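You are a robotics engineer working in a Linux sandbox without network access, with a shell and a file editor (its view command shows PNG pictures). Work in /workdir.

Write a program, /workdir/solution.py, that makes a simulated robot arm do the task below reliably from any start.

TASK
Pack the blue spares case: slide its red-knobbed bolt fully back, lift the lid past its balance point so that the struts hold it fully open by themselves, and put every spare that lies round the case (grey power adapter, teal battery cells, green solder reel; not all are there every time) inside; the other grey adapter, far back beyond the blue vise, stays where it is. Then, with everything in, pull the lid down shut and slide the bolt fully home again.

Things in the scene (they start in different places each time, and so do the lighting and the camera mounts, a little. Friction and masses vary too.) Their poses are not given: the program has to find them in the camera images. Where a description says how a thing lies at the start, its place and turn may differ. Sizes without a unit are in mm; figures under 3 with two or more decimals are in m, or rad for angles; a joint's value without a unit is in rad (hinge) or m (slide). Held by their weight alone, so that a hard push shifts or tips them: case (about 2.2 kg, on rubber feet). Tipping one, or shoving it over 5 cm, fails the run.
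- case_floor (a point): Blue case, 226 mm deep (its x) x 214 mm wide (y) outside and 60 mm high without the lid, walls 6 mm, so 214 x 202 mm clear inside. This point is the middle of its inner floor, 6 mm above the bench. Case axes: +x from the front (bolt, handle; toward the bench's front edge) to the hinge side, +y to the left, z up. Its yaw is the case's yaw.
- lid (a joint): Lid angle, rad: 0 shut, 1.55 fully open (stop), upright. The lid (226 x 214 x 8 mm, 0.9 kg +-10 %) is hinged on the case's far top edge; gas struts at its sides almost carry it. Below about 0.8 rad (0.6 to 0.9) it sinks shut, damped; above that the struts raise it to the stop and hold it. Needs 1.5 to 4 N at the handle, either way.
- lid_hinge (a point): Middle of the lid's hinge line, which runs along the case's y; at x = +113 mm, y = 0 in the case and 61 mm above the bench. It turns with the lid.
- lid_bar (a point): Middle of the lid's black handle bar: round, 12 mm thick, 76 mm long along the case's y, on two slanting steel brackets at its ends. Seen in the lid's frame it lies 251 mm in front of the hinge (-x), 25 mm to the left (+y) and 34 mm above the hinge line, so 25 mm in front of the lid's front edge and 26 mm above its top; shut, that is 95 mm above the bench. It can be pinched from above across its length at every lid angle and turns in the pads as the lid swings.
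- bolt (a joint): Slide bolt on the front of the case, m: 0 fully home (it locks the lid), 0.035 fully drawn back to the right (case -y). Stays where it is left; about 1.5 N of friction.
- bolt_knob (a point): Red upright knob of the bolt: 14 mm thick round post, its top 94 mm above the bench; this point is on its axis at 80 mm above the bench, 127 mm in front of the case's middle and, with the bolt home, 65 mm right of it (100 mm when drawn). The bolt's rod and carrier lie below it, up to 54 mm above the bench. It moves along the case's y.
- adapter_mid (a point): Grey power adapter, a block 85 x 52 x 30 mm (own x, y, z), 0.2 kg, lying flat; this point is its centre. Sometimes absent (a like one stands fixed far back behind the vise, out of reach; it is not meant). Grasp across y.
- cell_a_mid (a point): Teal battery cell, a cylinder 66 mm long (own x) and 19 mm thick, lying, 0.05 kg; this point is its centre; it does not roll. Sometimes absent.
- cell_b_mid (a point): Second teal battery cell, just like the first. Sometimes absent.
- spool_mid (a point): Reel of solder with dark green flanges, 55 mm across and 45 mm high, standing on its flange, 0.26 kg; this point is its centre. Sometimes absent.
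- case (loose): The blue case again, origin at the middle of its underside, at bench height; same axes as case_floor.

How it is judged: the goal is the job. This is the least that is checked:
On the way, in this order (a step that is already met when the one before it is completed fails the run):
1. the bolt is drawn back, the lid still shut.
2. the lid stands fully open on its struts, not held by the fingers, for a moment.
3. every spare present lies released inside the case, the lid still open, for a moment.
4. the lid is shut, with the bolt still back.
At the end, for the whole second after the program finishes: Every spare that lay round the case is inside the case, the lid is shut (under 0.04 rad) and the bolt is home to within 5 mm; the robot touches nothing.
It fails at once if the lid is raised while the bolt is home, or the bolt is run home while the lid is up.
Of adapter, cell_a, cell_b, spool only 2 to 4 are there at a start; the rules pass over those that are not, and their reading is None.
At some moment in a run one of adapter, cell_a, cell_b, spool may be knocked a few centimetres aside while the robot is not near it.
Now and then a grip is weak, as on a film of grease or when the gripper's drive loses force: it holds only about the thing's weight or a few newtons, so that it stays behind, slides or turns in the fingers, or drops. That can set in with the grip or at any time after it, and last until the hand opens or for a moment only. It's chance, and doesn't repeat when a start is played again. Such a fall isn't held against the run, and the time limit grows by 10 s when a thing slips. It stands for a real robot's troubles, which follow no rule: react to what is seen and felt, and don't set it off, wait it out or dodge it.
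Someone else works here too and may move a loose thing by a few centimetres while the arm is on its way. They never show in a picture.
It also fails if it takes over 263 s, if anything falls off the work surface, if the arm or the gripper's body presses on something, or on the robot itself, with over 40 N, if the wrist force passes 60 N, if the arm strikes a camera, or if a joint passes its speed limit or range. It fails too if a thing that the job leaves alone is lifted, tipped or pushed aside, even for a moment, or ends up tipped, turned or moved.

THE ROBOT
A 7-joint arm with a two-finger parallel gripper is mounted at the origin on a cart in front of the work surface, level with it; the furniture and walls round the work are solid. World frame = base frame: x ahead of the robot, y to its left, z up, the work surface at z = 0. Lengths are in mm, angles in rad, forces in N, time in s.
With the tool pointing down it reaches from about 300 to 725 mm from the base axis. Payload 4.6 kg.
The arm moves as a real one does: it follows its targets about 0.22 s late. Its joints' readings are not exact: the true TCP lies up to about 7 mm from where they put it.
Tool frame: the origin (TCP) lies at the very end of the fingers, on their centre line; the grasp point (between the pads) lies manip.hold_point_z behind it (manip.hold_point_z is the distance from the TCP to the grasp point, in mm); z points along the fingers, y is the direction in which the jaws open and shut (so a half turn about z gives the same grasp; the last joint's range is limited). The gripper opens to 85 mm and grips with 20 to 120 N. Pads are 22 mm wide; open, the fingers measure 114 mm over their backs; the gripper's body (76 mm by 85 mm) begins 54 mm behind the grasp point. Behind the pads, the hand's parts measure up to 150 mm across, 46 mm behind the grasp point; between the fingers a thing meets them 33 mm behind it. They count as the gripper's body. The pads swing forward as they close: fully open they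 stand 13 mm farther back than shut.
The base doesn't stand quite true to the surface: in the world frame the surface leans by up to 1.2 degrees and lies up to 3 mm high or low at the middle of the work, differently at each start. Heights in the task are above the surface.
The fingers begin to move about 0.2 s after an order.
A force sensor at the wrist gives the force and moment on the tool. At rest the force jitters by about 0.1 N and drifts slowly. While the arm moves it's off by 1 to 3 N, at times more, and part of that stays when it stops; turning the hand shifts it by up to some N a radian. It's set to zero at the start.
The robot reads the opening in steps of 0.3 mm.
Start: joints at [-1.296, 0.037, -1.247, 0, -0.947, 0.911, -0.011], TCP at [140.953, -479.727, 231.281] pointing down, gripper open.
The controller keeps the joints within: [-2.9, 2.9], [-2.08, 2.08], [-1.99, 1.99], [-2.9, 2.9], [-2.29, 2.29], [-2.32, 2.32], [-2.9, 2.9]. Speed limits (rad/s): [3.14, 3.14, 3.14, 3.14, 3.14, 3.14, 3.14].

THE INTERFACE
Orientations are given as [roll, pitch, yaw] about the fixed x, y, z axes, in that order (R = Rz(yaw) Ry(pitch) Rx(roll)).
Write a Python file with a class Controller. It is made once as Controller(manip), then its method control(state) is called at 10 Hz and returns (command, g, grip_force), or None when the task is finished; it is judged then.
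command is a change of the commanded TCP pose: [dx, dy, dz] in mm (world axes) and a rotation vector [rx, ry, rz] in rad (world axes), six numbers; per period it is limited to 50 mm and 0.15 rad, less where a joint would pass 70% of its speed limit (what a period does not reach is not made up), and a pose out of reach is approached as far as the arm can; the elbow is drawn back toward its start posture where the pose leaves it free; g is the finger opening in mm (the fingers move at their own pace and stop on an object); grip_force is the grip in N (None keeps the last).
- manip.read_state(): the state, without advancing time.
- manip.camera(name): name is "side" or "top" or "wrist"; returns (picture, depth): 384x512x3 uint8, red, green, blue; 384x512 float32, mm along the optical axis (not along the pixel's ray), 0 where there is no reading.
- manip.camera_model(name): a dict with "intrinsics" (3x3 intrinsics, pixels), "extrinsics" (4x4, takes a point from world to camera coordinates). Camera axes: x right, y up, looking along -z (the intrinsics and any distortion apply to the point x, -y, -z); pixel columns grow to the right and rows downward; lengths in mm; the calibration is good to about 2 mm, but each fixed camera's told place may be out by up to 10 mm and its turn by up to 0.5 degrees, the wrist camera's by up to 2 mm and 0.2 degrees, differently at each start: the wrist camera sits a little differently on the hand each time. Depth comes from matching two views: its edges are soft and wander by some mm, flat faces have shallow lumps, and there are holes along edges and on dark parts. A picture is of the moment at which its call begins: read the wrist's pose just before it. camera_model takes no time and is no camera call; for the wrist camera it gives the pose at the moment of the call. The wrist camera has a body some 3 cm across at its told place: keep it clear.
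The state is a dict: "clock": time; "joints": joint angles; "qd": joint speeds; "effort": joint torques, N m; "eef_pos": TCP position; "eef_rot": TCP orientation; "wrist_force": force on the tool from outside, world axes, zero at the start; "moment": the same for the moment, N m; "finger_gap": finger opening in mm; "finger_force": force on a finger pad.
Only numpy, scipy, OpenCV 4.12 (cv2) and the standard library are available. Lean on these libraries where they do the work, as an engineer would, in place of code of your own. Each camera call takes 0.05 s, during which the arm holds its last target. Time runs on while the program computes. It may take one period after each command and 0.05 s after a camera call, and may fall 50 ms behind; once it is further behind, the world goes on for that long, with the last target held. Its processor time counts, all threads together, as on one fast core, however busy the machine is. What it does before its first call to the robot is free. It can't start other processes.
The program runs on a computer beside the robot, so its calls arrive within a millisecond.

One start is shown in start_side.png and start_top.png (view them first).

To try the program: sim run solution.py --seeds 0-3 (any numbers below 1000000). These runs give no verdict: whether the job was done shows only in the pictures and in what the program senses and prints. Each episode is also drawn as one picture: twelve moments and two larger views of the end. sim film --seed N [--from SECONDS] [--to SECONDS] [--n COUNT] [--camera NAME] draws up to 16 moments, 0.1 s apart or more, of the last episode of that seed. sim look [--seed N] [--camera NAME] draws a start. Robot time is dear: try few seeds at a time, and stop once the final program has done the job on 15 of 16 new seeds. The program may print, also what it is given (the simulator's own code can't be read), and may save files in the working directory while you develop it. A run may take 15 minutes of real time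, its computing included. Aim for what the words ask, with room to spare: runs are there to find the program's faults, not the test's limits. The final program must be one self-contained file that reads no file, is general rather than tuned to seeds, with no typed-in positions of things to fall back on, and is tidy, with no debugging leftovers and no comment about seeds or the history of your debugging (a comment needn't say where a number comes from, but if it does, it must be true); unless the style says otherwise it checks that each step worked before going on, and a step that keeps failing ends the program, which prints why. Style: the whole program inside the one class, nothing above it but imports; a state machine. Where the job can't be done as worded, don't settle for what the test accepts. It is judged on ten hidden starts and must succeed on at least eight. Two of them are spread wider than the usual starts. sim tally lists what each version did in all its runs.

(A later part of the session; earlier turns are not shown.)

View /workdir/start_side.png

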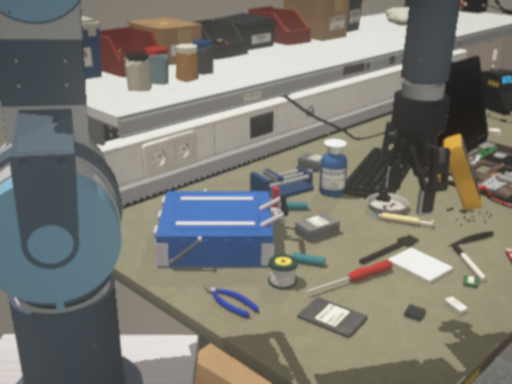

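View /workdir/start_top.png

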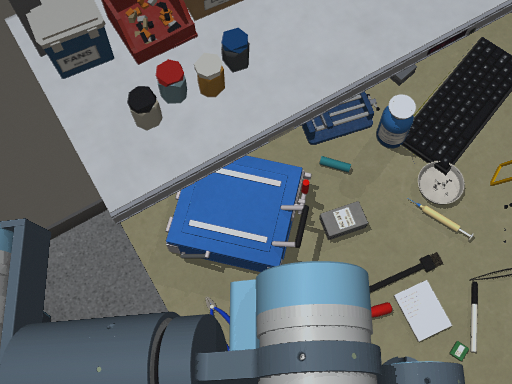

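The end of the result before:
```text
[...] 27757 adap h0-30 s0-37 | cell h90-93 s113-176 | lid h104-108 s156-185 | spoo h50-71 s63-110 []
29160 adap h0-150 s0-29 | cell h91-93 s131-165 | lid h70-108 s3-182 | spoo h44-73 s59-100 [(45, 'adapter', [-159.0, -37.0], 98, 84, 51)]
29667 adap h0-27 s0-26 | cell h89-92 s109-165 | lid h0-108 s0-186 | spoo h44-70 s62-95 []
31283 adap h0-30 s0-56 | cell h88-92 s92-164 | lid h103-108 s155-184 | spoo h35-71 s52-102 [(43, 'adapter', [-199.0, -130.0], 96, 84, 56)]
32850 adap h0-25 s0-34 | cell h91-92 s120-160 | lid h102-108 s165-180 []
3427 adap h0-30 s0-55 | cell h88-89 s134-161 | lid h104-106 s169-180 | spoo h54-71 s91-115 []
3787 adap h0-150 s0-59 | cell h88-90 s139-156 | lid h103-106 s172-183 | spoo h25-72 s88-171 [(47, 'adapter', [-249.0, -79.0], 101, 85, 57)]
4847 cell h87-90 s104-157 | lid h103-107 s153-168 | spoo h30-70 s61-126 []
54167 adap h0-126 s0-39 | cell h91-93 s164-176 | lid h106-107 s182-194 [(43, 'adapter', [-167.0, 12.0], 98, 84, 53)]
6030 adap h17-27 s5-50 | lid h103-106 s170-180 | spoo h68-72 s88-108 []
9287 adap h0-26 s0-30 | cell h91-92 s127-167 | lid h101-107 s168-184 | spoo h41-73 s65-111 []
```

```bash
cd /workdir; sed -n 1,520p solution.py
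```

```bash
cd /workdir; sed -n '521,$p' solution.py; awk 'length>110' solution.py | wc -l
```

```text
"""Pack the spares case: draw the bolt, open the lid, load the spares, shut the lid, bolt it."""
import itertools
from collections import Counter
from types import SimpleNamespace

import cv2
import numpy as np
from scipy.optimize import least_squares
from scipy.spatial import cKDTree
from scipy.spatial.transform import Rotation


class Controller:
    """A state machine. Each state is a generator that yields one command per period and
    returns the name of the next state.

    Lengths are in mm. Points are in the bench frame (the world frame levelled to the measured
    surface) unless they are called local, which is the case's frame. A pose is
    [x, y, z, roll, pitch, yaw] of the TCP, with roll = pitch = 0 for fingers straight down.
    """

    PERIOD = 0.1
    MAX_FAILURES = 5

    # The case, in its own frame.
    HALF = np.array([113.0, 107.0])
    WALL, FLOOR, RIM, LID_THICKNESS, LID_LENGTH = 6.0, 6.0, 60.0, 8.0, 226.0
    HINGE = np.array([113.0, 0.0, 61.0])
    BAR = np.array([-251.0, 25.0, 34.0])
    LID_OPEN = 1.55
    SEEN_SHUT, SEEN_OPEN = 0.035, 1.45
    KNOB = np.array([-127.0, -65.0, 80.0])
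    KNOB_TOP, BOLT_TOP, BOLT_TRAVEL = 94.0, 54.0, 35.0
    BOLT_TOLERANCE = 3.0

    # The spares in packing order: size, most there can be, depth of the grasp and preferred local
    # places. The first one goes to the back, since a loaded hand can only see the front half.
    SPARES = {
        "adapter": SimpleNamespace(size=(85, 52, 30), most=1, depth=23, slots=[(-52, 32)]),
        "spool": SimpleNamespace(size=(55, 55, 45), most=1, depth=36, slots=[(-60, 36)]),
        "cell": SimpleNamespace(size=(66, 19, 19), most=2, depth=15, slots=[(-56, -56), (-56, -16)]),
    }
    FIRST_SLOT = (48, 24)

    # Wrist camera views: its local position and the hand's pitch toward the case.
    CASE_VIEW = (-225, 0, 335, 0.40)
    SURVEY_VIEWS = [(-210, -160, 265, 0.35), (-350, -100, 400, 0.05),
                    (-350, 100, 400, 0.05), (-200, 150, 330, 0.30)]

    # The robot: hand, working heights of the TCP, reach and speeds.
    FULL_OPEN, RELEASE, GRIP = 85.0, 10.0, 20.0
    HOVER, CARRY = 115.0, 130.0
    REACH = (300.0, 725.0)
    SHOULDER, WRIST_TO_TCP, WRIST_REACH = np.array([0.0, 0.0, 295.0]), 368.0, 788.0
    FAST, NEAR, CREEP = 250.0, 70.0, 15.0
    TURN_RATE = 1.0

    class Setback(Exception):
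        """A step did not work; the text says why."""

    def __init__(self, manip):
        self.manip = manip
        self.state, self.task = "find_case", None
        self.resume = None
        self.failures = Counter()
        self.sensed = None
        self.target = None
        self.opening = self.FULL_OPEN
        self.bench_tilt, self.bench_height = Rotation.identity(), 0.0
        self.case = None
        self.lid, self.bolt = 0.0, 0.0
        self.sightings = []
        self.refuted = []
        self.packed = []
        self.expected = Counter()
        self.held = None
        self.pixels = np.mgrid[:384, :512].astype(np.float32)

    def control(self, state):
        self.sensed = state
        if self.target is None:
            self.adopt_pose()
        while self.state != "done":
            self.task = self.task or getattr(self, self.state)()
            try:
                return next(self.task), self.opening, self.GRIP
            except StopIteration as end:
                self.state = end.value
            except self.Setback as setback:
                self.state = self.after_setback(setback)
            self.task = None
        return None

    def after_setback(self, reason):
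        """Choose the next state after a failed step: recover and repeat it, or give up."""
        print(f"{self.sensed['clock']:.1f} s, {self.state}: {reason}")
        self.failures[self.state] += 1
        if self.failures[self.state] >= self.MAX_FAILURES:
            print(f"Giving up: {self.state} keeps failing ({reason}).")
            return "done"
        if self.state != "recover":
            self.resume = self.state
        return "recover"

    # ------------------------------------------------------------------ states

    def find_case(self):
        """Find the case roughly with the fixed cameras, then exactly with the wrist camera."""
        views = []
        for name in ("top", "side"):
            views.append(self.capture(name))
            yield from self.wait(0.1)
        self.case = self.rough_case(views)
        yield from self.inspect()
        return "draw_bolt"

    def draw_bolt(self):
        yield from self.slide_bolt(self.BOLT_TRAVEL)
        return "open_lid"

    def open_lid(self):
        if self.lid < self.SEEN_OPEN:
            if self.bolt < self.BOLT_TRAVEL - 4:
                return "draw_bolt"
            yield from self.swing_lid(self.LID_OPEN - 0.08)
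            yield from self.inspect()
        if self.lid < self.SEEN_OPEN:
            raise self.Setback(f"the lid stands at {self.lid:.2f} rad, not open")
        return "survey"

    def survey(self):
        """Look all round the case for spares; with none left, count those inside."""
        self.sightings = []
        for camera in self.SURVEY_VIEWS:
            yield from self.travel(self.view_pose(*camera))
            self.note_sightings(self.find_spares(self.capture("wrist")))
        if self.sightings:
            return "pick"
        yield from self.inspect()
        if self.sightings:
            return "pick"
        missing = self.expected - Counter(spare.kind for spare in self.packed)
        if missing or len(self.packed) < 2:
            raise self.Setback(f"{len(self.packed)} spares in the case, missing {dict(missing)}")
        return "close_lid"

    def pick(self):
        """Take the next spare. One with little room round it waits for the others to go."""
        if not self.sightings:
            return "survey"
        sighting = min(self.sightings, key=lambda s: (s.cramped, list(self.SPARES).index(s.kind)))
        self.forget(sighting)
        spare, obstacles, grasp = yield from self.study(sighting)
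        if spare is None:
            self.refuted.append(sighting)
            return "pick"
        self.forget(spare)
        others_first = not sighting.cramped and any(not s.cramped for s in self.sightings)
        spare.cramped = grasp.room < 4
        self.sightings.append(spare)
        self.expected[spare.kind] = min(max(self.expected[spare.kind], self.count_packed(spare.kind) + 1),
                                        self.SPARES[spare.kind].most)
        if spare.cramped and others_first:
            return "pick"
        if grasp.room < 1.5:
            yield from self.nudge(spare, obstacles)
            raise self.Setback(f"no room for the fingers at the {spare.kind}; pushed it aside")

        self.opening = grasp.opening
        yield from self.travel(self.backed_off(grasp.pose, self.HOVER))
        yield from self.wait_for_fingers()
        yield from self.move(self.backed_off(grasp.pose, min(spare.top + 22, self.HOVER)),
                             self.NEAR * (1.5 if grasp.room > 6 else 0.5))
        if not self.still_there(spare):
            raise self.Setback(f"the {spare.kind} has been moved")
        yield from self.move(grasp.pose, self.CREEP * (2 if grasp.room > 6 else 0.8), limit=8)
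        yield from self.pinch(grasp.width, 10, spare.kind)
        self.held = grasp
        # Closing presses the spare on the bench, so the force changes a lot as it lifts off.
        yield from self.move(self.backed_off(grasp.pose, grasp.pose[2] + 8), self.CREEP * 2, 40, settle=False)
        yield from self.wait(0.1)
        yield from self.move(self.backed_off(grasp.pose, self.CARRY), self.NEAR * 1.7, settle=False)
        self.check_hold()
        return "place"

    def place(self):
        """Set the held spare down on a free part of the case's floor and see that it is in."""
        grasp, spare = self.held, self.held.spare
        before = self.count_packed(spare.kind)
        contents = list(self.packed)
        if contents:
            lookout = self.pose(*self.from_local([25, 0, self.CARRY]), yaw=self.case[2] + np.pi)
            yield from self.travel(lookout, self.FAST * 0.7)
            self.check_hold()
            contents += [s for s in self.find_spares(self.capture("wrist"), self.RIM + 20) if s.floor > 0]
        goal = self.plan_place(grasp, contents)
        yield from self.travel(self.above(goal, self.CARRY), self.FAST * 0.7)
        self.check_hold()
        touchdown = max(goal[2], self.FLOOR + grasp.pose[2] - spare.floor)
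        yield from self.move(self.above(goal, touchdown + 28), self.NEAR, settle=False)
        yield from self.approach(goal, self.CREEP, 6)
        yield from self.release(self.RELEASE)
        yield from self.move(self.above(goal, self.HOVER), self.NEAR * 2, settle=False)
        self.forget(spare)
        yield from self.inspect()
        if self.count_packed(spare.kind) <= before:
            raise self.Setback(f"the {spare.kind} does not lie in the case")
        del self.failures["pick"], self.failures["place"]
        return "pick"

    def close_lid(self):
        if self.lid > self.SEEN_SHUT:
            if self.bolt < self.BOLT_TRAVEL - 4:
                yield from self.slide_bolt(self.BOLT_TRAVEL)
            yield from self.swing_lid(0.03)
            yield from self.inspect()
        if self.lid > self.SEEN_SHUT:
            raise self.Setback(f"the lid stands at {self.lid:.2f} rad, not shut")
        return "shoot_bolt"

    def shoot_bolt(self):
        if self.lid > self.SEEN_SHUT:
            return "close_lid"
        yield from self.slide_bolt(0.0)
        print(f"Packed {', '.join(s.kind for s in self.packed)}; lid shut, bolt home.")
        return "done"

    def recover(self):
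        """Get clear, look at the case again and go back to the step that failed."""
        yield from self.settle()
        if self.held is not None and self.sensed["finger_gap"] > 8:
            height = max(self.target[2], self.CARRY)
            yield from self.move(self.above(self.target, height), self.NEAR, limit=30)
            return "place"
        if self.case is None:
            return "find_case"
        yield from self.release(self.RELEASE)
        height = max(self.target[2], self.HOVER)
        yield from self.move(self.backed_off(self.target, height), self.NEAR * 1.5, limit=30, settle=False)
        yield from self.settle()
        self.adopt_pose()
        yield from self.inspect()
        return "pick" if self.resume == "place" else self.resume

    # ------------------------------------------------------------------ spares

    def viewpoints(self, sighting):
        """Two poses from which to look at a spare, the better first: from above, and aslant from
        the side away from the case, which shows what lies under the bolt."""
        local = self.to_local(np.r_[sighting.centre, 0])[:2]
        outward = local - np.clip(local, -self.HALF, self.HALF)
        distance = np.linalg.norm(outward)
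        aligned = 0.0 if sighting.round else self.wrap(2 * (sighting.yaw - self.case[2])) / 2
        facing = np.arctan2(-outward[1], -outward[0]) if distance > 0 else 0.0
        poses = [self.pose(*sighting.centre, 10, 0, pitch, self.case[2] + np.pi + np.clip(turn, -1.0, 1.5))
                 for pitch, turn in ((0.0, aligned), (0.3, facing))]
        return [self.backed_off(pose, self.HOVER) for pose in poses[::-1 if 0 < distance < 40 else 1]]

    def study(self, sighting):
        """Look closely at a sighted spare and plan its grasp, looking again if the grasp lies
        away from the viewpoint. Gives the spare, the obstacles and the grasp, or three Nones."""
        self.opening = self.FULL_OPEN
        spare, obstacles, grasp = None, None, None
        hover, second_choice = self.viewpoints(sighting)
        for look in range(3):
            yield from self.travel(self.within_reach(hover))
            view = self.capture("wrist")
            seen = [s for s in self.find_spares(view) if s.kind == sighting.kind and not s.inside]
            if not seen:
                if look > 0:
                    break
                hover = second_choice
                continue
            nearest = min(seen, key=lambda s: np.linalg.norm(s.centre - (spare or sighting).centre))
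            if spare is None or nearest.whole or not (spare.whole and self.lies_within(nearest, spare)):
                spare = nearest
            obstacles = self.obstacles_round(spare, view)
            grasp = self.plan_grasp(spare, obstacles)
            previous, hover = hover, self.backed_off(grasp.pose, self.HOVER)
            if np.linalg.norm(hover[:3] - previous[:3]) < 20 and abs(hover[5] - previous[5]) < 0.6:
                break
        return spare, obstacles, grasp

    def nudge(self, spare, obstacles):
        """Push a spare toward open bench with the shut fingers."""
        start, end = self.plan_nudge(spare, obstacles)
        self.opening = 1.0
        yield from self.travel(self.backed_off(start, self.HOVER))
        yield from self.wait_for_fingers()
        yield from self.move(self.backed_off(start, min(spare.top + 10, self.HOVER)), self.NEAR * 0.7)
        yield from self.move(start, self.CREEP, limit=8)
        yield from self.approach(end, self.CREEP * 1.3, 10)
        yield from self.move(self.target + 0.1 * (start - end), self.CREEP * 2, limit=30)

    def count_packed(self, kind):
        return sum(spare.kind == kind for spare in self.packed)

    @staticmethod
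    def is_same(spare, other):
        return spare.kind == other.kind and np.linalg.norm(spare.centre - other.centre) < 30

    def forget(self, spare):
        self.sightings = [s for s in self.sightings if not self.is_same(s, spare)]

    def note_sightings(self, spares):
        """List the spares outside the case, except where two close looks have found nothing."""
        for spare in spares:
            known = any(self.is_same(spare, s) for s in self.sightings)
            if not (spare.inside or known or sum(self.is_same(spare, s) for s in self.refuted) >= 2):
                self.sightings.append(spare)

    # ------------------------------------------------------------------ bolt and lid

    def slide_bolt(self, goal):
        """Pinch the knob, jaws along the slide, push it to its stop and check by sight."""
        if abs(self.bolt - goal) < self.BOLT_TOLERANCE:
            return
        way = np.sign(goal - self.bolt)

        def at(bolt, z=self.KNOB_TOP - 19):
            x, y, _ = self.from_local(self.KNOB - [0, bolt, 0])
            return self.pose(x, y, z, yaw=self.case[2] + np.pi)

        self.opening = 40
        yield from self.travel(at(self.bolt, self.HOVER - 5))
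        knob = self.find_knob(self.capture("wrist"))
        shift = np.r_[knob - at(self.bolt)[:2], np.zeros(4)]
        if np.linalg.norm(shift) > 8:
            raise self.Setback("the knob is not where it was seen")
        yield from self.move(at(self.bolt) + shift, self.CREEP * 2, limit=8)
        yield from self.pinch(14, 4, "knob")
        if abs(goal - self.bolt) > 6:
            yield from self.approach(at(goal - 5 * way) + shift, self.CREEP * 1.5, 10)
        yield from self.approach(at(goal + 4 * way) + shift, self.CREEP / 3, 5)
        yield from self.release(self.RELEASE)
        yield from self.move(self.backed_off(self.target, self.HOVER), self.NEAR * 1.5, settle=False)
        yield from self.inspect()
        if abs(self.bolt - goal) >= self.BOLT_TOLERANCE:
            raise self.Setback(f"the bolt stands at {self.bolt:.0f} mm, not {goal:.0f} mm")

    def bar_at(self, angle):
        return self.from_local(self.HINGE + Rotation.from_rotvec([0, angle, 0]).apply(self.BAR))

    def swing_lid(self, goal):
        """Pinch the handle and lead it round the hinge, yielding to forces across the arc."""
        def at(angle):
            return self.pose(*(self.bar_at(angle) - [0, 0, 14]), yaw=self.case[2] - np.pi / 2)

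        start = self.LID_OPEN if self.lid > self.SEEN_OPEN else self.lid
        start = 0.0 if start < self.SEEN_SHUT else start
        self.opening = 48
        hover = self.above(at(start), at(start)[2] + 45)
        if 0.0 < start < self.LID_OPEN:
            yield from self.move(self.above(self.target, max(hover[2], self.target[2])), settle=False)
        yield from self.travel(hover)
        yield from self.move(at(start), self.CREEP * 3, limit=8)
        unloaded = self.force()
        yield from self.pinch(12, 4, "handle")
        give, fault = np.zeros(6), None
        for share in self.profile(abs(goal - start) / 0.25, 1.0):
            angle = start + share * (goal - start)
            load = self.force() - unloaded
            if self.sensed["finger_gap"] < 6:
                fault = "the handle slipped out of the fingers"
            elif np.linalg.norm(load) > 22:
                fault = f"the lid resists with {np.linalg.norm(load):.0f} N"
            if fault:
                yield from self.halt()
                break
            along = self.bar_at(angle + 0.01) - self.bar_at(angle - 0.01)
            along /= np.linalg.norm(along)
            across = load - along * (load @ along)
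            give[:3] += 0.05 * across * max(0.0, 1 - 2.5 / (np.linalg.norm(across) + 1e-6))
            yield self.step_to(at(angle) + give)
        yield from self.settle()
        yield from self.release(30)
        clear = at(self.LID_OPEN if angle > 0.4 else angle)[2] + 50
        yield from self.move(self.backed_off(self.target, clear), self.NEAR * 1.5, settle=False)
        if fault:
            raise self.Setback(fault)

    # ------------------------------------------------------------------ motion

    def pose(self, x, y, z, roll=0.0, pitch=0.0, yaw=0.0):
        """A pose whose yaw lies within half a turn of the arm's bearing, as the last joint's does."""
        bearing = np.arctan2(y, x)
        return np.array([x, y, z, roll, pitch, bearing + self.wrap(yaw - bearing)])

    @staticmethod
    def wrap(angle):
        return (angle + np.pi) % (2 * np.pi) - np.pi

    @staticmethod
    def attitude(pose):
        return Rotation.from_euler("xyz", pose[3:] + [np.pi, 0, 0])

    def backed_off(self, pose, height):
        """The pose shifted along its fingers to the given height."""
        axis = self.attitude(pose).apply([0, 0, 1])
        return pose + np.r_[axis * (height - pose[2]) / axis[2], np.zeros(3)]

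    @staticmethod
    def above(pose, height):
        """The pose shifted straight up to the given height."""
        return np.r_[pose[:2], height, pose[3:]]

    def view_pose(self, x, y, z, pitch):
        """The pose that puts the wrist camera at a local point, looking toward the case."""
        pose = self.pose(*self.from_local([x, y, z]), pitch=pitch, yaw=self.case[2] + np.pi)
        state = self.manip.read_state()
        camera = np.linalg.inv(self.manip.camera_model("wrist")["extrinsics"])[:3, 3]
        mount = Rotation.from_euler("xyz", state["eef_rot"]).inv().apply(camera - state["eef_pos"])
        pose[:3] -= self.attitude(pose).apply(mount)
        return self.within_reach(pose)

    def wrist_at(self, pose):
        return pose[:3] - self.attitude(pose).apply([0, 0, self.WRIST_TO_TCP])

    def within_reach(self, pose):
        """The pose, shifted along the arm's bearing if its wrist is too near or too far."""
        x, y, z = self.wrist_at(pose) - self.SHOULDER
        radius = np.hypot(x, y)
        wanted = np.clip(radius, self.REACH[0], np.sqrt(self.WRIST_REACH ** 2 - z ** 2))
        return pose + np.r_[x, y, np.zeros(4)] * (wanted / radius - 1)

    def reachable(self, pose):
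        """Whether the arm can come down to the pose along the fingers, last joint included."""
        high = self.backed_off(pose, self.CARRY)
        x, y, _ = self.wrist_at(high)
        return abs(pose[5] - np.arctan2(y, x)) < 2.4 and np.allclose(self.within_reach(high), high)

    def measured_pose(self):
        position = self.to_bench(self.sensed["eef_pos"])
        attitude = self.bench_tilt.inv() * Rotation.from_euler("xyz", self.sensed["eef_rot"])
        roll, pitch, yaw = attitude.as_euler("xyz")
        return self.pose(*position, self.wrap(roll - np.pi), pitch, yaw)

    def adopt_pose(self):
        """At rest, the commanded pose is the measured one."""
        self.target = self.measured_pose()
        self.commanded = self.sensed["eef_pos"], Rotation.from_euler("xyz", self.sensed["eef_rot"])

    def force(self):
        return self.bench_tilt.inv().apply(self.sensed["wrist_force"])

    def step_to(self, pose):
        """The command that takes the commanded pose to the given one."""
        position = self.bench_tilt.apply(pose[:3]) + [0, 0, self.bench_height]
        attitude = self.bench_tilt * self.attitude(pose)
        command = np.r_[position - self.commanded[0], (attitude * self.commanded[1].inv()).as_rotvec()]
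        self.target, self.commanded = pose, (position, attitude)
        return command

    def profile(self, cruise_time, ramp_time=0.3):
        """Shares of the way done, period by period, with a trapezoid speed profile."""
        speed = np.convolve(np.ones(int(cruise_time / self.PERIOD) + 1),
                            np.ones(round(ramp_time / self.PERIOD)))
        return np.cumsum(speed) / speed.sum()

    def wait(self, seconds):
        for _ in range(round(seconds / self.PERIOD)):
            yield np.zeros(6)

    def settle(self):
        yield from self.wait(0.3)
        for _ in range(12):
            if np.abs(self.sensed["qd"]).max() < 0.012:
                break
            yield from self.wait(0.1)

    def halt(self):
        """Take the target back to just before where the arm is now."""
        here = self.measured_pose()
        ahead = self.target[:3] - here[:3]
        here[:3] -= 0.5 * ahead / max(np.linalg.norm(ahead), 0.5)
        yield self.step_to(here)

    def advance(self, goal, speed, limit):
        """Go straight toward a pose; stop at the limit of force against the motion, or at a
        larger force from any side. True on contact."""
        start, unloaded = self.target, self.force()
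        way = goal - start
        length = np.linalg.norm(way[:3]) + 1e-6
        for share in self.profile(max(length / speed, np.linalg.norm(way[3:]) / self.TURN_RATE)):
            load = self.force() - unloaded
            if -load @ way[:3] / length > limit or np.linalg.norm(load) > max(limit, 15):
                yield from self.halt()
                return True
            yield self.step_to(start + share * way)
        return False

    def approach(self, goal, speed, limit):
        """A slow move that may end in contact."""
        touched = yield from self.advance(goal, speed, limit)
        yield from self.wait(0.3)
        return touched

    def move(self, goal, speed=FAST, limit=15, settle=True):
        """A move through free space; contact is a setback."""
        if (yield from self.advance(goal, speed, limit)):
            raise self.Setback("the hand ran into something")
        if settle:
            yield from self.settle()
            if np.linalg.norm(self.measured_pose()[:3] - goal[:3]) > 4:
                self.adopt_pose()
                raise self.Setback("the arm did not reach its target")

    def travel(self, goal, speed=FAST):
        """Move to a pose. Long moves turn and change height only well in front of the hinge."""
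        def in_front(pose):
            x, y, z = self.to_local(pose[:3])
            return np.r_[self.from_local([min(x, -20), y, z]), pose[3:]]

        if np.linalg.norm(goal[:3] - self.target[:3]) > 25 or abs(goal[5] - self.target[5]) > 0.2:
            for end in (self.target, goal):
                if np.linalg.norm(in_front(end) - end) > 1:
                    yield from self.move(in_front(end), speed, settle=False)
        yield from self.move(goal, speed)

    def wait_for_fingers(self):
```

```text
        for count in range(20):
            gap = self.sensed["finger_gap"]
            if abs(gap - self.opening) < 1.5:
                return
            yield from self.wait(0.1)
            if count >= 4 and abs(self.sensed["finger_gap"] - gap) < 0.2:
                return

    def pinch(self, width, tolerance, name):
        self.opening = 0.0
        yield from self.wait_for_fingers()
        yield from self.wait(0.1)
        if abs(self.sensed["finger_gap"] - width) > tolerance:
            raise self.Setback(f"the fingers closed to {self.sensed['finger_gap']:.0f} mm on the {name}")

    def release(self, margin):
        if self.opening == 0:
            self.opening = min(self.sensed["finger_gap"] + margin, self.FULL_OPEN)
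            yield from self.wait_for_fingers()
        self.held = None

    def check_hold(self):
        if self.sensed["finger_gap"] < 8:
            raise self.Setback(f"the {self.held.spare.kind} slipped out of the fingers")

    # ------------------------------------------------------------------ planning

    @staticmethod
    def tip_setback(gap):
        """How far behind the TCP the fingertips stand at a given opening."""
        return 57 - np.sqrt(57 ** 2 - max(gap / 2 - 5, 0) ** 2)

    def hand_boxes(self, opening, width):
        """The room the hand sweeps as it comes in along its fingers and closes to a width:
        rows of (x from, x to, half width, distance behind the TCP at which the box begins)."""
        half, tip = opening / 2, self.tip_setback(width)
        return np.array([(-11, 11, half + 9, tip), (-11, 11, half + 15, tip + 15),
                         (-14, 14, half + 24, tip + 38), (-15, 15, half + 33, tip + 45),
                         (-15, 15, 45, 54), (-15, 15, 55, 63), (-20, 20, 64, 72),
                         (-38, 38, 43, 72), (0, 85, 25, 122)])

    def clearance(self, pose, boxes, obstacles):
        """Least distance from the obstacle points to the boxes; negative for an overlap."""
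        x, y, z = ((obstacles - pose[:3]) @ self.attitude(pose).as_matrix()).T[:, :, None]
        gaps = np.stack([np.maximum(boxes[:, 0] - x, x - boxes[:, 1]),
                         np.abs(y) - boxes[:, 2], boxes[:, 3] + z])
        outside = np.linalg.norm(np.maximum(gaps, 0), axis=0)
        return (outside + np.minimum(gaps.max(axis=0), 0)).min(initial=100)

    def case_obstacles(self):
        """Points on the rim, the walls, the bolt and the open lid."""
        hx, hy = self.HALF
        knob_x, knob_y = self.KNOB[0], self.KNOB[1] - self.bolt
        xs, ys = np.linspace(-hx, hx, 30), np.linspace(-hy, hy, 28)
        grids = [(xs, [-hy, self.WALL - hy, hy - self.WALL, hy], [self.RIM]),
                 ([-hx, self.WALL - hx, hx - self.WALL], ys, [self.RIM]),
                 (xs[::2], [-hy, hy], [15, 38]), ([-hx], ys[::2], [15, 38]),
                 ([knob_x - 9, knob_x], np.linspace(-hy - 12, -25, 16), [self.BOLT_TOP]),
                 ([knob_x - 7, knob_x + 7], [knob_y - 7, knob_y + 7], [70, 82, self.KNOB_TOP]),
                 ([hx - 6], ys[::3], self.HINGE[2] + np.linspace(40, self.LID_LENGTH, 4))]
        return self.from_local([point for grid in grids for point in itertools.product(*grid)])

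    @staticmethod
    def thinned(points, cell=5.0):
        """The highest point in each cell of a grid on the bench."""
        points = points[np.argsort(-points[:, 2])]
        keys = np.floor(points[:, :2] / cell).astype(int) @ [4096, 1]
        return points[np.unique(keys, return_index=True)[1]]

    def footprint(self, spare):
        """Points that cover a spare's top."""
        grid = np.array(list(itertools.product(np.linspace(-0.5, 0.5, 13), np.linspace(-0.5, 0.5, 9), [0])))
        if spare.round:
            grid /= np.maximum(2 * np.linalg.norm(grid, axis=1, keepdims=True), 1)
        return self.turned(grid * [spare.length, spare.width, 0], spare.yaw) + [*spare.centre, spare.top]

    def obstacles_round(self, spare, view):
        """The case and whatever else is seen to stand up near a spare."""
        points = view.points[view.sharp & ~self.case_pixels(view)]
        points = points[(points[:, 2] > self.floor_under(points) + 6) & (points[:, 2] < self.HOVER - 20)]
        others = self.thinned(points[~self.on_footprint(points, spare, 7)])
        obstacles = np.vstack([others, self.case_obstacles()])
        return obstacles[np.linalg.norm(obstacles[:, :2] - spare.centre, axis=1) < 200]

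    def grasp_options(self, spare):
        """Ways to take a spare, cheapest first: upright, central, deep and wide open is best."""
        turns = np.arange(16) * np.pi / 8 if spare.round else (0, np.pi)
        jaws = [(turn, spare.width, spare.length) for turn in turns]
        if not spare.round and spare.length < self.FULL_OPEN - 12:
            jaws += [(turn, spare.length, spare.width) for turn in (np.pi / 2, -np.pi / 2)]
        leans = [(0, pitch) for pitch in (0, 0.25, -0.25, 0.45, -0.45, 0.6, -0.6)]
        leans += [] if spare.round else [(roll, 0) for roll in (0.13, -0.13, 0.25, -0.25)]
        depth = self.SPARES[spare.kind].depth
        options = []
        for (turn, width, length), (roll, pitch), bite, margin in itertools.product(
                jaws, leans, {depth, max(0.55 * depth, 13)}, (22, 12)):
            yaw = self.pose(*spare.centre, 0, yaw=spare.yaw + turn)[5]
            cost = (14 * abs(roll) + 8 * abs(pitch) + 0.25 * (depth - bite) + 0.3 * (22 - margin)
                    + 0.8 * abs(yaw - self.target[5]) + 3 * (width > length) + 1.5 * (pitch < 0))
            for shift in (0,) if spare.round else (0, 0.15, -0.15, 0.3, -0.3):
                options.append((cost + 18 * abs(shift), roll, pitch, yaw, width, length, bite, margin, shift))
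        return sorted(options)

    def plan_grasp(self, spare, obstacles):
        """The grasp that best trades its cost against the room round the hand."""
        best = None
        for cost, roll, pitch, yaw, width, length, bite, margin, shift in self.grasp_options(spare):
            if best is not None and best.score >= 10 - cost:
                break
            slant = abs(np.sin(roll))
            span = width * np.cos(roll) + spare.height * slant
            tip = max(spare.top - bite, spare.floor + 3.5 + 11 * abs(np.sin(pitch)) + (span / 2 + 8) * slant)
            overlap = spare.top - tip - width / 2 * slant
            aim = spare.top - (spare.height / 2 if roll else min(bite / 2, 9))
            centre = spare.centre + shift * length * np.array([np.cos(yaw), np.sin(yaw)])
            pose = self.backed_off(np.r_[centre, aim, roll, pitch, yaw],
                                   tip - self.tip_setback(width) * np.cos(pitch))
            opening = min(span + margin, self.FULL_OPEN)
            room = self.clearance(pose, self.hand_boxes(opening, width), obstacles)
            score = min(room, 10) - cost - 3 * max(4 - room, 0) - max(12 - overlap, 0)
            if overlap > 8 and (best is None or score > best.score) and self.reachable(pose):
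                best = SimpleNamespace(score=score, room=room, pose=pose, opening=opening,
                                       width=width, length=length, spare=spare)
        if best is None:
            raise self.Setback(f"the {spare.kind} is out of reach")
        return best

    def plan_nudge(self, spare, obstacles):
        """Start and end pose of a push on one of a spare's sides that leaves it with most room."""
        boxes, body = self.hand_boxes(0, 0), self.footprint(spare)[:, :2]
        nearest = cKDTree(obstacles[:, :2])
        height = max(spare.floor + 10, spare.top - 20)
        best_score, best = -np.inf, None
        for side, slant, quarter, pitch, stroke in itertools.product(
                range(4), (0, 0.5, -0.5), range(4), (0, 0.3, -0.3, 0.6, -0.6), (55, 35)):
            normal = spare.yaw + side * np.pi / 2
            extent = (spare.width if side % 2 else spare.length) / 2 + 22
            behind = spare.centre - extent * np.array([np.cos(normal), np.sin(normal)])
            push = stroke * np.array([np.cos(normal + slant), np.sin(normal + slant)])
            start = self.pose(*behind, height, 0, pitch, normal + quarter * np.pi / 2)
            path = [start + np.r_[share * push, np.zeros(4)] for share in (0, 0.3, 0.6, 1)]
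            room = min(self.clearance(pose, boxes, obstacles) for pose in path)
            freed = nearest.query(body + push * (1 - 11 / stroke))[0]
            score = (min(room, 8) + min(freed.min(), 30) + 0.3 * min(freed.mean(), 70)
                     - 10 * abs(pitch) - 0.5 * abs(start[5] - self.target[5]))
            if room > 2 and score > best_score and self.reachable(start) and self.reachable(path[-1]):
                best_score, best = score, (start, path[-1])
        if best is None:
            raise self.Setback(f"no room to grasp or push the {spare.kind}")
        return best

    def plan_place(self, grasp, contents):
        """The pose nearest to one of the spare's slots that leaves room for it and the hand,
        if need be by letting go a little above the floor."""
        spare = grasp.spare
        endwise = grasp.width > grasp.length + 15
        pitch = 0.0 if endwise else grasp.pose[4]
        held_at = self.attitude(grasp.pose).inv().apply(
            np.r_[spare.centre, spare.top - spare.height / 2] - grasp.pose[:3])
        hand = self.hand_boxes(min(grasp.width + self.RELEASE, self.FULL_OPEN), grasp.width)
        body = np.array([(-grasp.length / 2, grasp.length / 2, grasp.width / 2, -100)])
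        obstacles = np.vstack([self.case_obstacles()] + [
            self.thinned(np.vstack([s.points, self.footprint(s)]), 4.0) for s in contents])
        slots = np.array(self.SPARES[spare.kind].slots if contents else [self.FIRST_SLOT])
        options = []
        for x, y in itertools.product(range(-88, 89, 8), range(-80, 81, 8)):
            astray = 0.07 * np.linalg.norm(slots - (x, y), axis=1).min()
            options += [(astray + 0.25 * drop + 2 * (quarter % 2 != endwise) + 0.5 * (quarter != 2),
                         x, y, quarter, drop) for quarter in range(4) for drop in (0, 7, 16)]
        best_score, best_room, best = -np.inf, -np.inf, None
        for cost, x, y, quarter, drop in sorted(options):
            if best_score >= 9 - cost:
                break
            centre = self.from_local([x, y, self.FLOOR + 1.5 + drop + spare.height / 2])
            level = self.pose(*centre, yaw=self.case[2] + quarter * np.pi / 2)
            room = self.clearance(level, body, obstacles)
            if room < 0:
                continue
            pose = level + [0, 0, 0, 0, pitch, 0]
            pose[:3] -= self.attitude(pose).apply(held_at)
            room = min(room, self.clearance(pose, hand, obstacles))
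            score = min(room, 9) - cost - 3 * max(6 - room, 0)
            if score > best_score and self.reachable(pose):
                best_score, best_room, best = score, room, pose
        if best_room < 0:
            raise self.Setback(f"no free place in the case for the {spare.kind}")
        return best

    # ------------------------------------------------------------------ frames

    @staticmethod
    def turned(points, yaw):
        c, s = np.cos(yaw), np.sin(yaw)
        return np.asarray(points) @ np.array([[c, s, 0], [-s, c, 0], [0, 0, 1]])

    def to_bench(self, points):
        return (points - [0, 0, self.bench_height]) @ self.bench_tilt.as_matrix()

    def to_local(self, points, case=None):
        x, y, yaw = self.case if case is None else case
        return self.turned(points - np.array([x, y, 0]), -yaw)

    def from_local(self, points):
        return self.turned(points, self.case[2]) + [*self.case[:2], 0]

    def floor_under(self, points):
        """Height of what a thing would lie on at these points: the case's floor or the bench."""
        return self.FLOOR * (np.abs(self.to_local(points)[:, :2]) < self.HALF - self.WALL / 2).all(axis=1)

    # ------------------------------------------------------------------ vision

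    def capture(self, name):
        """One picture as bench points with colour classes. Wrist pictures also level the bench."""
        model = self.manip.camera_model(name)
        picture, depth = self.manip.camera(name)
        return self.interpret(picture, depth, model, level=name == "wrist")

    def interpret(self, picture, depth, model, level):
        (fx, _, cx), (_, fy, cy), _ = model["intrinsics"]
        camera = np.linalg.inv(model["extrinsics"])
        rows, columns = self.pixels
        depth = cv2.medianBlur(depth, 3)
        rays = np.dstack([(columns - cx) / fx, (cy - rows) / fy, -np.ones_like(rows)]) @ camera[:3, :3].T
        world = rays * depth[..., None] + camera[:3, 3]
        valid = depth > 0
        sharp = valid & (cv2.morphologyEx(depth, cv2.MORPH_GRADIENT, np.ones((3, 3))) < 0.03 * depth)
        if level:
            self.level_bench(world[::4, ::4][sharp[::4, ::4]])
        hue, saturation, value = cv2.split(cv2.cvtColor(picture, cv2.COLOR_RGB2HSV))

        def colour(low, high, least):
            return ((hue.astype(int) - low) % 180 <= high - low) & (saturation > least) & (value > 20)

        return SimpleNamespace(points=self.to_bench(world), eye=self.to_bench(camera[:3, 3]),
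                               rays=rays @ self.bench_tilt.as_matrix(), hand=valid & (depth < 170),
                               valid=valid, sharp=sharp, blue=colour(98, 122, 110),
                               teal=colour(76, 98, 70), green=colour(32, 86, 45),
                               yellow=colour(20, 35, 150), red=colour(170, 188, 140))

    def level_bench(self, world):
        """Fit the bench plane to the world points that lie near the present estimate of it."""
        if self.case is not None:
            world = world - np.outer(self.floor_under(self.to_bench(world)), [0, 0, 1])
        height = self.to_bench(world)[:, 2]
        near = np.abs(height) < 16
        if near.sum() < 1000:
            return
        world, height = world[near], height[near]
        basis = np.c_[world[:, :2], np.ones(len(world))]
        error = height - np.median(height)
        for band in (6, 3, 2, 1.5):
            keep = np.abs(error) < band
            plane = np.linalg.lstsq(basis[keep], world[keep, 2], rcond=None)[0]
            error = world[:, 2] - basis @ plane
        if np.hypot(*plane[:2]) < 0.05:
            self.bench_tilt = Rotation.from_rotvec([plane[1], -plane[0], 0])
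            self.bench_height = plane[2]

    @staticmethod
    def clusters(points, join, least_width=0, cell=2.0):
        """Group points by their footprints on the bench: (area, mask of members), largest first.
        Gaps narrower than join are bridged and parts thinner than least_width are dropped."""
        if len(points) < 20:
            return []
        pad = int(join / cell) + 2
        index = ((points[:, :2] - points[:, :2].min(axis=0)) / cell).astype(int) + pad
        grid = np.zeros(index.max(axis=0) + pad + 1, np.uint8)
        grid[tuple(index.T)] = 1
        for operation, size in ((cv2.MORPH_CLOSE, join), (cv2.MORPH_OPEN, least_width)):
            kernel = cv2.getStructuringElement(cv2.MORPH_ELLIPSE, (int(size / cell) | 1,) * 2)
            grid = cv2.morphologyEx(grid, operation, kernel)
        count, labels, stats, _ = cv2.connectedComponentsWithStats(grid)
        label = labels[tuple(index.T)]
        groups = [(stats[i, cv2.CC_STAT_AREA] * cell ** 2, label == i) for i in range(1, count)]
        return sorted((g for g in groups if g[1].sum() >= 20), key=lambda g: -g[0])

    @staticmethod
    def rectangle(points):
        """Centre, length, width and direction of the smallest rectangle round a footprint."""
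        centre, (length, width), degrees = cv2.minAreaRect(points[:, :2].astype(np.float32))
        if length < width:
            length, width, degrees = width, length, degrees + 90
        return np.array(centre), length, width, np.radians(degrees)

    def rough_case(self, views):
        """The case's pose from its blue lid; the red knob tells which side is the front."""
        def within(colour, low, high):
            points = np.vstack([view.points[view.valid & getattr(view, colour)] for view in views])
            return points[(points[:, 2] > low) & (points[:, 2] < high)
                          & (np.hypot(*points[:, :2].T) < self.REACH[1] + 100)]

        blue, knobs = within("blue", 48, 92), within("red", 35, 115)
        lids = self.clusters(blue, join=24, least_width=40, cell=4.0)
        if not lids or lids[0][0] < 2 * self.HALF.prod() or len(knobs) == 0:
            raise self.Setback("the fixed cameras do not see the case and its knob")
        centre, _, _, yaw = self.rectangle(blue[lids[0][1]])
        guesses = [np.r_[centre, self.wrap(yaw + quarter * np.pi / 2)] for quarter in range(4)]
        return max(guesses, key=lambda case: np.exp(
            -np.linalg.norm((self.to_local(knobs, case) - self.KNOB)[:, :2], axis=1) / 25).sum())

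    def inspect(self):
        """Look at the case from the front: its pose, the lid, the bolt and what lies in it.
        Look again if the case has moved far or the lid is still swinging."""
        self.opening = self.FULL_OPEN
        for _ in range(8):
            yield from self.travel(self.view_pose(*self.CASE_VIEW))
            view = self.capture("wrist")
            case, lid = self.case, self.lid
            self.lid = self.measure_lid(view)
            if not 0.06 < self.lid < 0.9:
                self.case = self.fit_case(view)
                self.lid = self.measure_lid(view)
            swinging = self.SEEN_SHUT < self.lid < self.SEEN_OPEN and abs(self.lid - lid) > 0.004
            if not swinging and np.linalg.norm(self.case[:2] - case[:2]) < 20:
                break
        self.bolt = self.KNOB[1] - self.to_local(np.r_[self.find_knob(view), 0])[1]
        if self.lid > self.SEEN_OPEN:
            spares = self.find_spares(view)
            self.packed = [spare for spare in spares if spare.inside]
            self.note_sightings(spares)

    def measure_lid(self, view):
        """The lid's angle, from the bearing of its blue face about the hinge."""
        x, y, z = (self.to_local(view.points[view.blue & view.sharp]) - self.HINGE).T
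        radius = np.hypot(x, z)
        face = (np.abs(y) < 90) & (z > 3) & (radius > 45) & (radius < 215)
        if face.sum() < 300:
            raise self.Setback("the lid cannot be seen")
        bearing = np.arctan2(z, -x)[face]
        eye = self.to_local(view.eye) - self.HINGE
        if np.median(bearing) < np.arctan2(eye[2], -eye[0]):
            bearing -= np.arcsin(self.LID_THICKNESS / radius[face])
        return np.median(bearing)

    def fit_case(self, view):
        """Fit the case's pose to the depth of its front and the outline of its top: that of the
        lid when it is shut, else that of the side walls."""
        shut = self.lid < 0.1
        top = self.HINGE[2] + self.LID_THICKNESS if shut else self.RIM
        points = view.points[view.blue & view.sharp]
        x, y, z = self.to_local(points).T
        front = points[(np.abs(x + self.HALF[0]) < 55) & (np.abs(y) < 80) & (z > 28) & (z < top - 4)]
        contours, _ = cv2.findContours(view.blue.astype(np.uint8), cv2.RETR_EXTERNAL, cv2.CHAIN_APPROX_NONE)
        outline = np.zeros(view.blue.shape, np.uint8)
        cv2.drawContours(outline, [c for c in contours if len(c) > 400], -1, 1)
        outline[cv2.dilate(view.hand.astype(np.uint8), np.ones((11, 11))) > 0] = 0
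        outline = self.at_height(view, view.rays[outline > 0], top)
        x, y, _ = self.to_local(outline).T
        sides = outline[(x > -95) & (x < 80) & (np.abs(np.abs(y) - self.HALF[1]) < 55)]
        back = outline[shut & (np.abs(x - self.HALF[0]) < 55) & (np.abs(y) < 70)]
        if len(front) + len(back) < 60 or len(sides) < 60:
            raise self.Setback("the case's walls cannot be seen")
        front = front[::1 + len(front) // 300]

        def misfit(guess):
            # The colour mask shaves the outline, more so at the far edge, which is seen aslant.
            case, shaved = guess[:3], guess[3]
            return np.r_[self.to_local(front, case)[:, 0] + self.HALF[0],
                         self.to_local(back, case)[:, 0] - self.HALF[0] + 2 * shaved,
                         2 * (np.abs(self.to_local(sides, case)[:, 1]) - self.HALF[1] + shaved)]

        guess = np.r_[self.case, 0.0]
        for scale in (20.0, 3.0):
            fit = least_squares(misfit, guess, loss="cauchy", f_scale=scale, x_scale=[1, 1, 0.01, 1],
                                bounds=([-np.inf] * 3 + [-5], [np.inf] * 3 + [5]))
            guess = fit.x
        if np.median(np.abs(fit.fun)) > 5:
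            raise self.Setback("the case does not fit what is seen")
        return guess[:3]

    def find_knob(self, view):
        """The knob's axis on the bench. Seen at the height of its top, the knob's red patch is
        that top with a tail toward the camera."""
        offset = self.to_local(view.points) - self.KNOB + [0, self.BOLT_TRAVEL / 2, 0]
        near = view.red & view.valid & (np.abs(offset) < (60, 75, 24)).all(axis=-1)
        if near.sum() < 30:
            raise self.Setback("the knob cannot be seen")
        _, labels = cv2.connectedComponents(view.red.astype(np.uint8))
        patch = self.at_height(view, view.rays[labels == np.bincount(labels[near]).argmax()], self.KNOB_TOP)
        middle = patch.mean(axis=0)[:2]
        away = (middle - view.eye[:2]) / np.linalg.norm(middle - view.eye[:2])
        return middle + away * (np.percentile((patch[:, :2] - middle) @ away, 99.5) - 7)

    @staticmethod
    def at_height(view, rays, height):
        return view.eye + rays * (height - view.eye[2]) / rays[:, 2:]

    def case_pixels(self, view):
        """Pixels that belong to the case with its lid open: walls, lid, struts and bolt."""
        x, y, z = np.moveaxis(self.to_local(view.points), -1, 0)
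        edge = np.maximum(np.abs(x) - self.HALF[0], np.abs(y) - self.HALF[1])
        walls = (edge > -self.WALL - 4) & (edge < 6) & (z < self.RIM + 5)
        bolt = (np.abs(x - self.KNOB[0]) < 14) & (y > -self.HALF[1] - 14) & (y < 5) & (z > 33)
        lid = (x > self.HALF[0] - 14) & (np.abs(y) < self.HALF[1] + 20)
        return walls | bolt | lid | (view.blue & (edge < 15))

    def find_spares(self, view, below=HOVER - 10):
        """Spares within reach, told apart by colour, height and size."""
        points = view.points
        height = points[..., 2]
        reel = (view.green | view.yellow) & (height > 40)
        solid = view.sharp & (height > 22) & (height < below)
        solid &= np.hypot(points[..., 0], points[..., 1]) < self.REACH[1] + 60
        solid &= reel | ~(view.teal | view.blue | view.red | self.case_pixels(view))
        spares, other = [], ~reel
        tall = solid.copy()
        tall[solid] = height[solid] > self.floor_under(points[solid]) + 36
        for area, members in self.clusters(points[tall], join=8, least_width=24):
            if area > 900 and reel[tall][members].mean() > 0.04:
                spares.append(self.describe("spool", points[tall][members]))
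                other &= ~self.on_footprint(points, spares[-1], 4)
                break
        teal = self.cell_points(view, view.teal & other, below)
        for area, members in self.clusters(teal, join=4, least_width=7):
            if area > 200:
                spares += [self.describe("cell", part) for part in self.split_cells(area, teal[members])]
        grey = points[solid & other]
        for area, members in self.clusters(grey, join=6, least_width=18):
            spare = self.describe("adapter", grey[members])
            if area > 1200 and spare.length < 110 and spare.width < 70:
                spares.append(spare)
        return [spare for spare in spares if np.hypot(*spare.centre) < self.REACH[1] + 20]

    def cell_points(self, view, mask, below):
        """Points of the teal patches. Depth is poor on thin things, so the footprint of a cell
        that lies flat is its outline in the picture, taken a little above its axis."""
        thickness = self.SPARES["cell"].size[2]
        count, labels = cv2.connectedComponents(
            cv2.morphologyEx(mask.astype(np.uint8), cv2.MORPH_OPEN, np.ones((4, 4))))
        found = [np.empty((0, 3))]
        for label in range(1, count):
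            patch = labels == label
            points = view.points[patch & view.sharp]
            if len(points) < 25:
                continue
            floor = np.median(self.floor_under(points))
            middle, high = np.percentile(points[:, 2], [50, 80])
            if floor + 8 < middle and high < floor + thickness + 5:
                outline = self.at_height(view, view.rays[patch], floor + thickness * 2 / 3)
                found.append(outline + [0, 0, thickness / 3])
            elif floor + 8 < middle < below:
                found.append(points)
        return np.vstack(found)

    def split_cells(self, area, points):
        """Two cells that touch show as one patch; part it between them."""
        centre, length, width, yaw = self.rectangle(points)
        if area < 1900 or (length < 110 and width < 32):
            return [points]
        side = self.turned(points - np.r_[centre, 0], -yaw)[:, 0 if length > 110 else 1] > 0
        return [points[side], points[~side]]

    def describe(self, kind, points):
        """A spare's footprint and height, and whether it lies properly in the case."""
        top = np.percentile(points[:, 2], 85 if kind == "cell" else 70)
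        centre, length, width, yaw = self.rectangle(points)
        floor = np.median(self.floor_under(points))
        size = self.SPARES[kind].size
        highest = np.percentile(points[:, 2], 97)
        flat = floor + size[2] - 5 < top and highest < floor + size[2] + 5
        whole = length > size[0] - 7
        if flat:
            length, width = size[:2]
        return SimpleNamespace(kind=kind, centre=centre, length=length, width=width, yaw=yaw,
                               top=floor + size[2] if flat else highest, floor=floor,
                               height=size[2] if flat else max(size[1:]), points=points,
                               round=kind == "spool" and flat, whole=whole, cramped=False,
                               inside=floor > 0 and highest < self.RIM + 4)

    def still_there(self, spare):
        """Whether a new picture shows the spare within the footprint it had."""
        return any(seen.kind == spare.kind and self.lies_within(seen, spare)
                   for seen in self.find_spares(self.capture("wrist"), below=spare.top + 10))

    def lies_within(self, seen, spare):
        return self.on_footprint(seen.points, spare, 6).mean() > 0.88

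    def on_footprint(self, points, spare, margin):
        offset = self.turned(points - np.r_[spare.centre, 0], -spare.yaw)[..., :2]
        if spare.round:
            return np.linalg.norm(offset, axis=-1) < spare.width / 2 + margin
        return (np.abs(offset) < np.array([spare.length, spare.width]) / 2 + margin).all(axis=-1)
0
```

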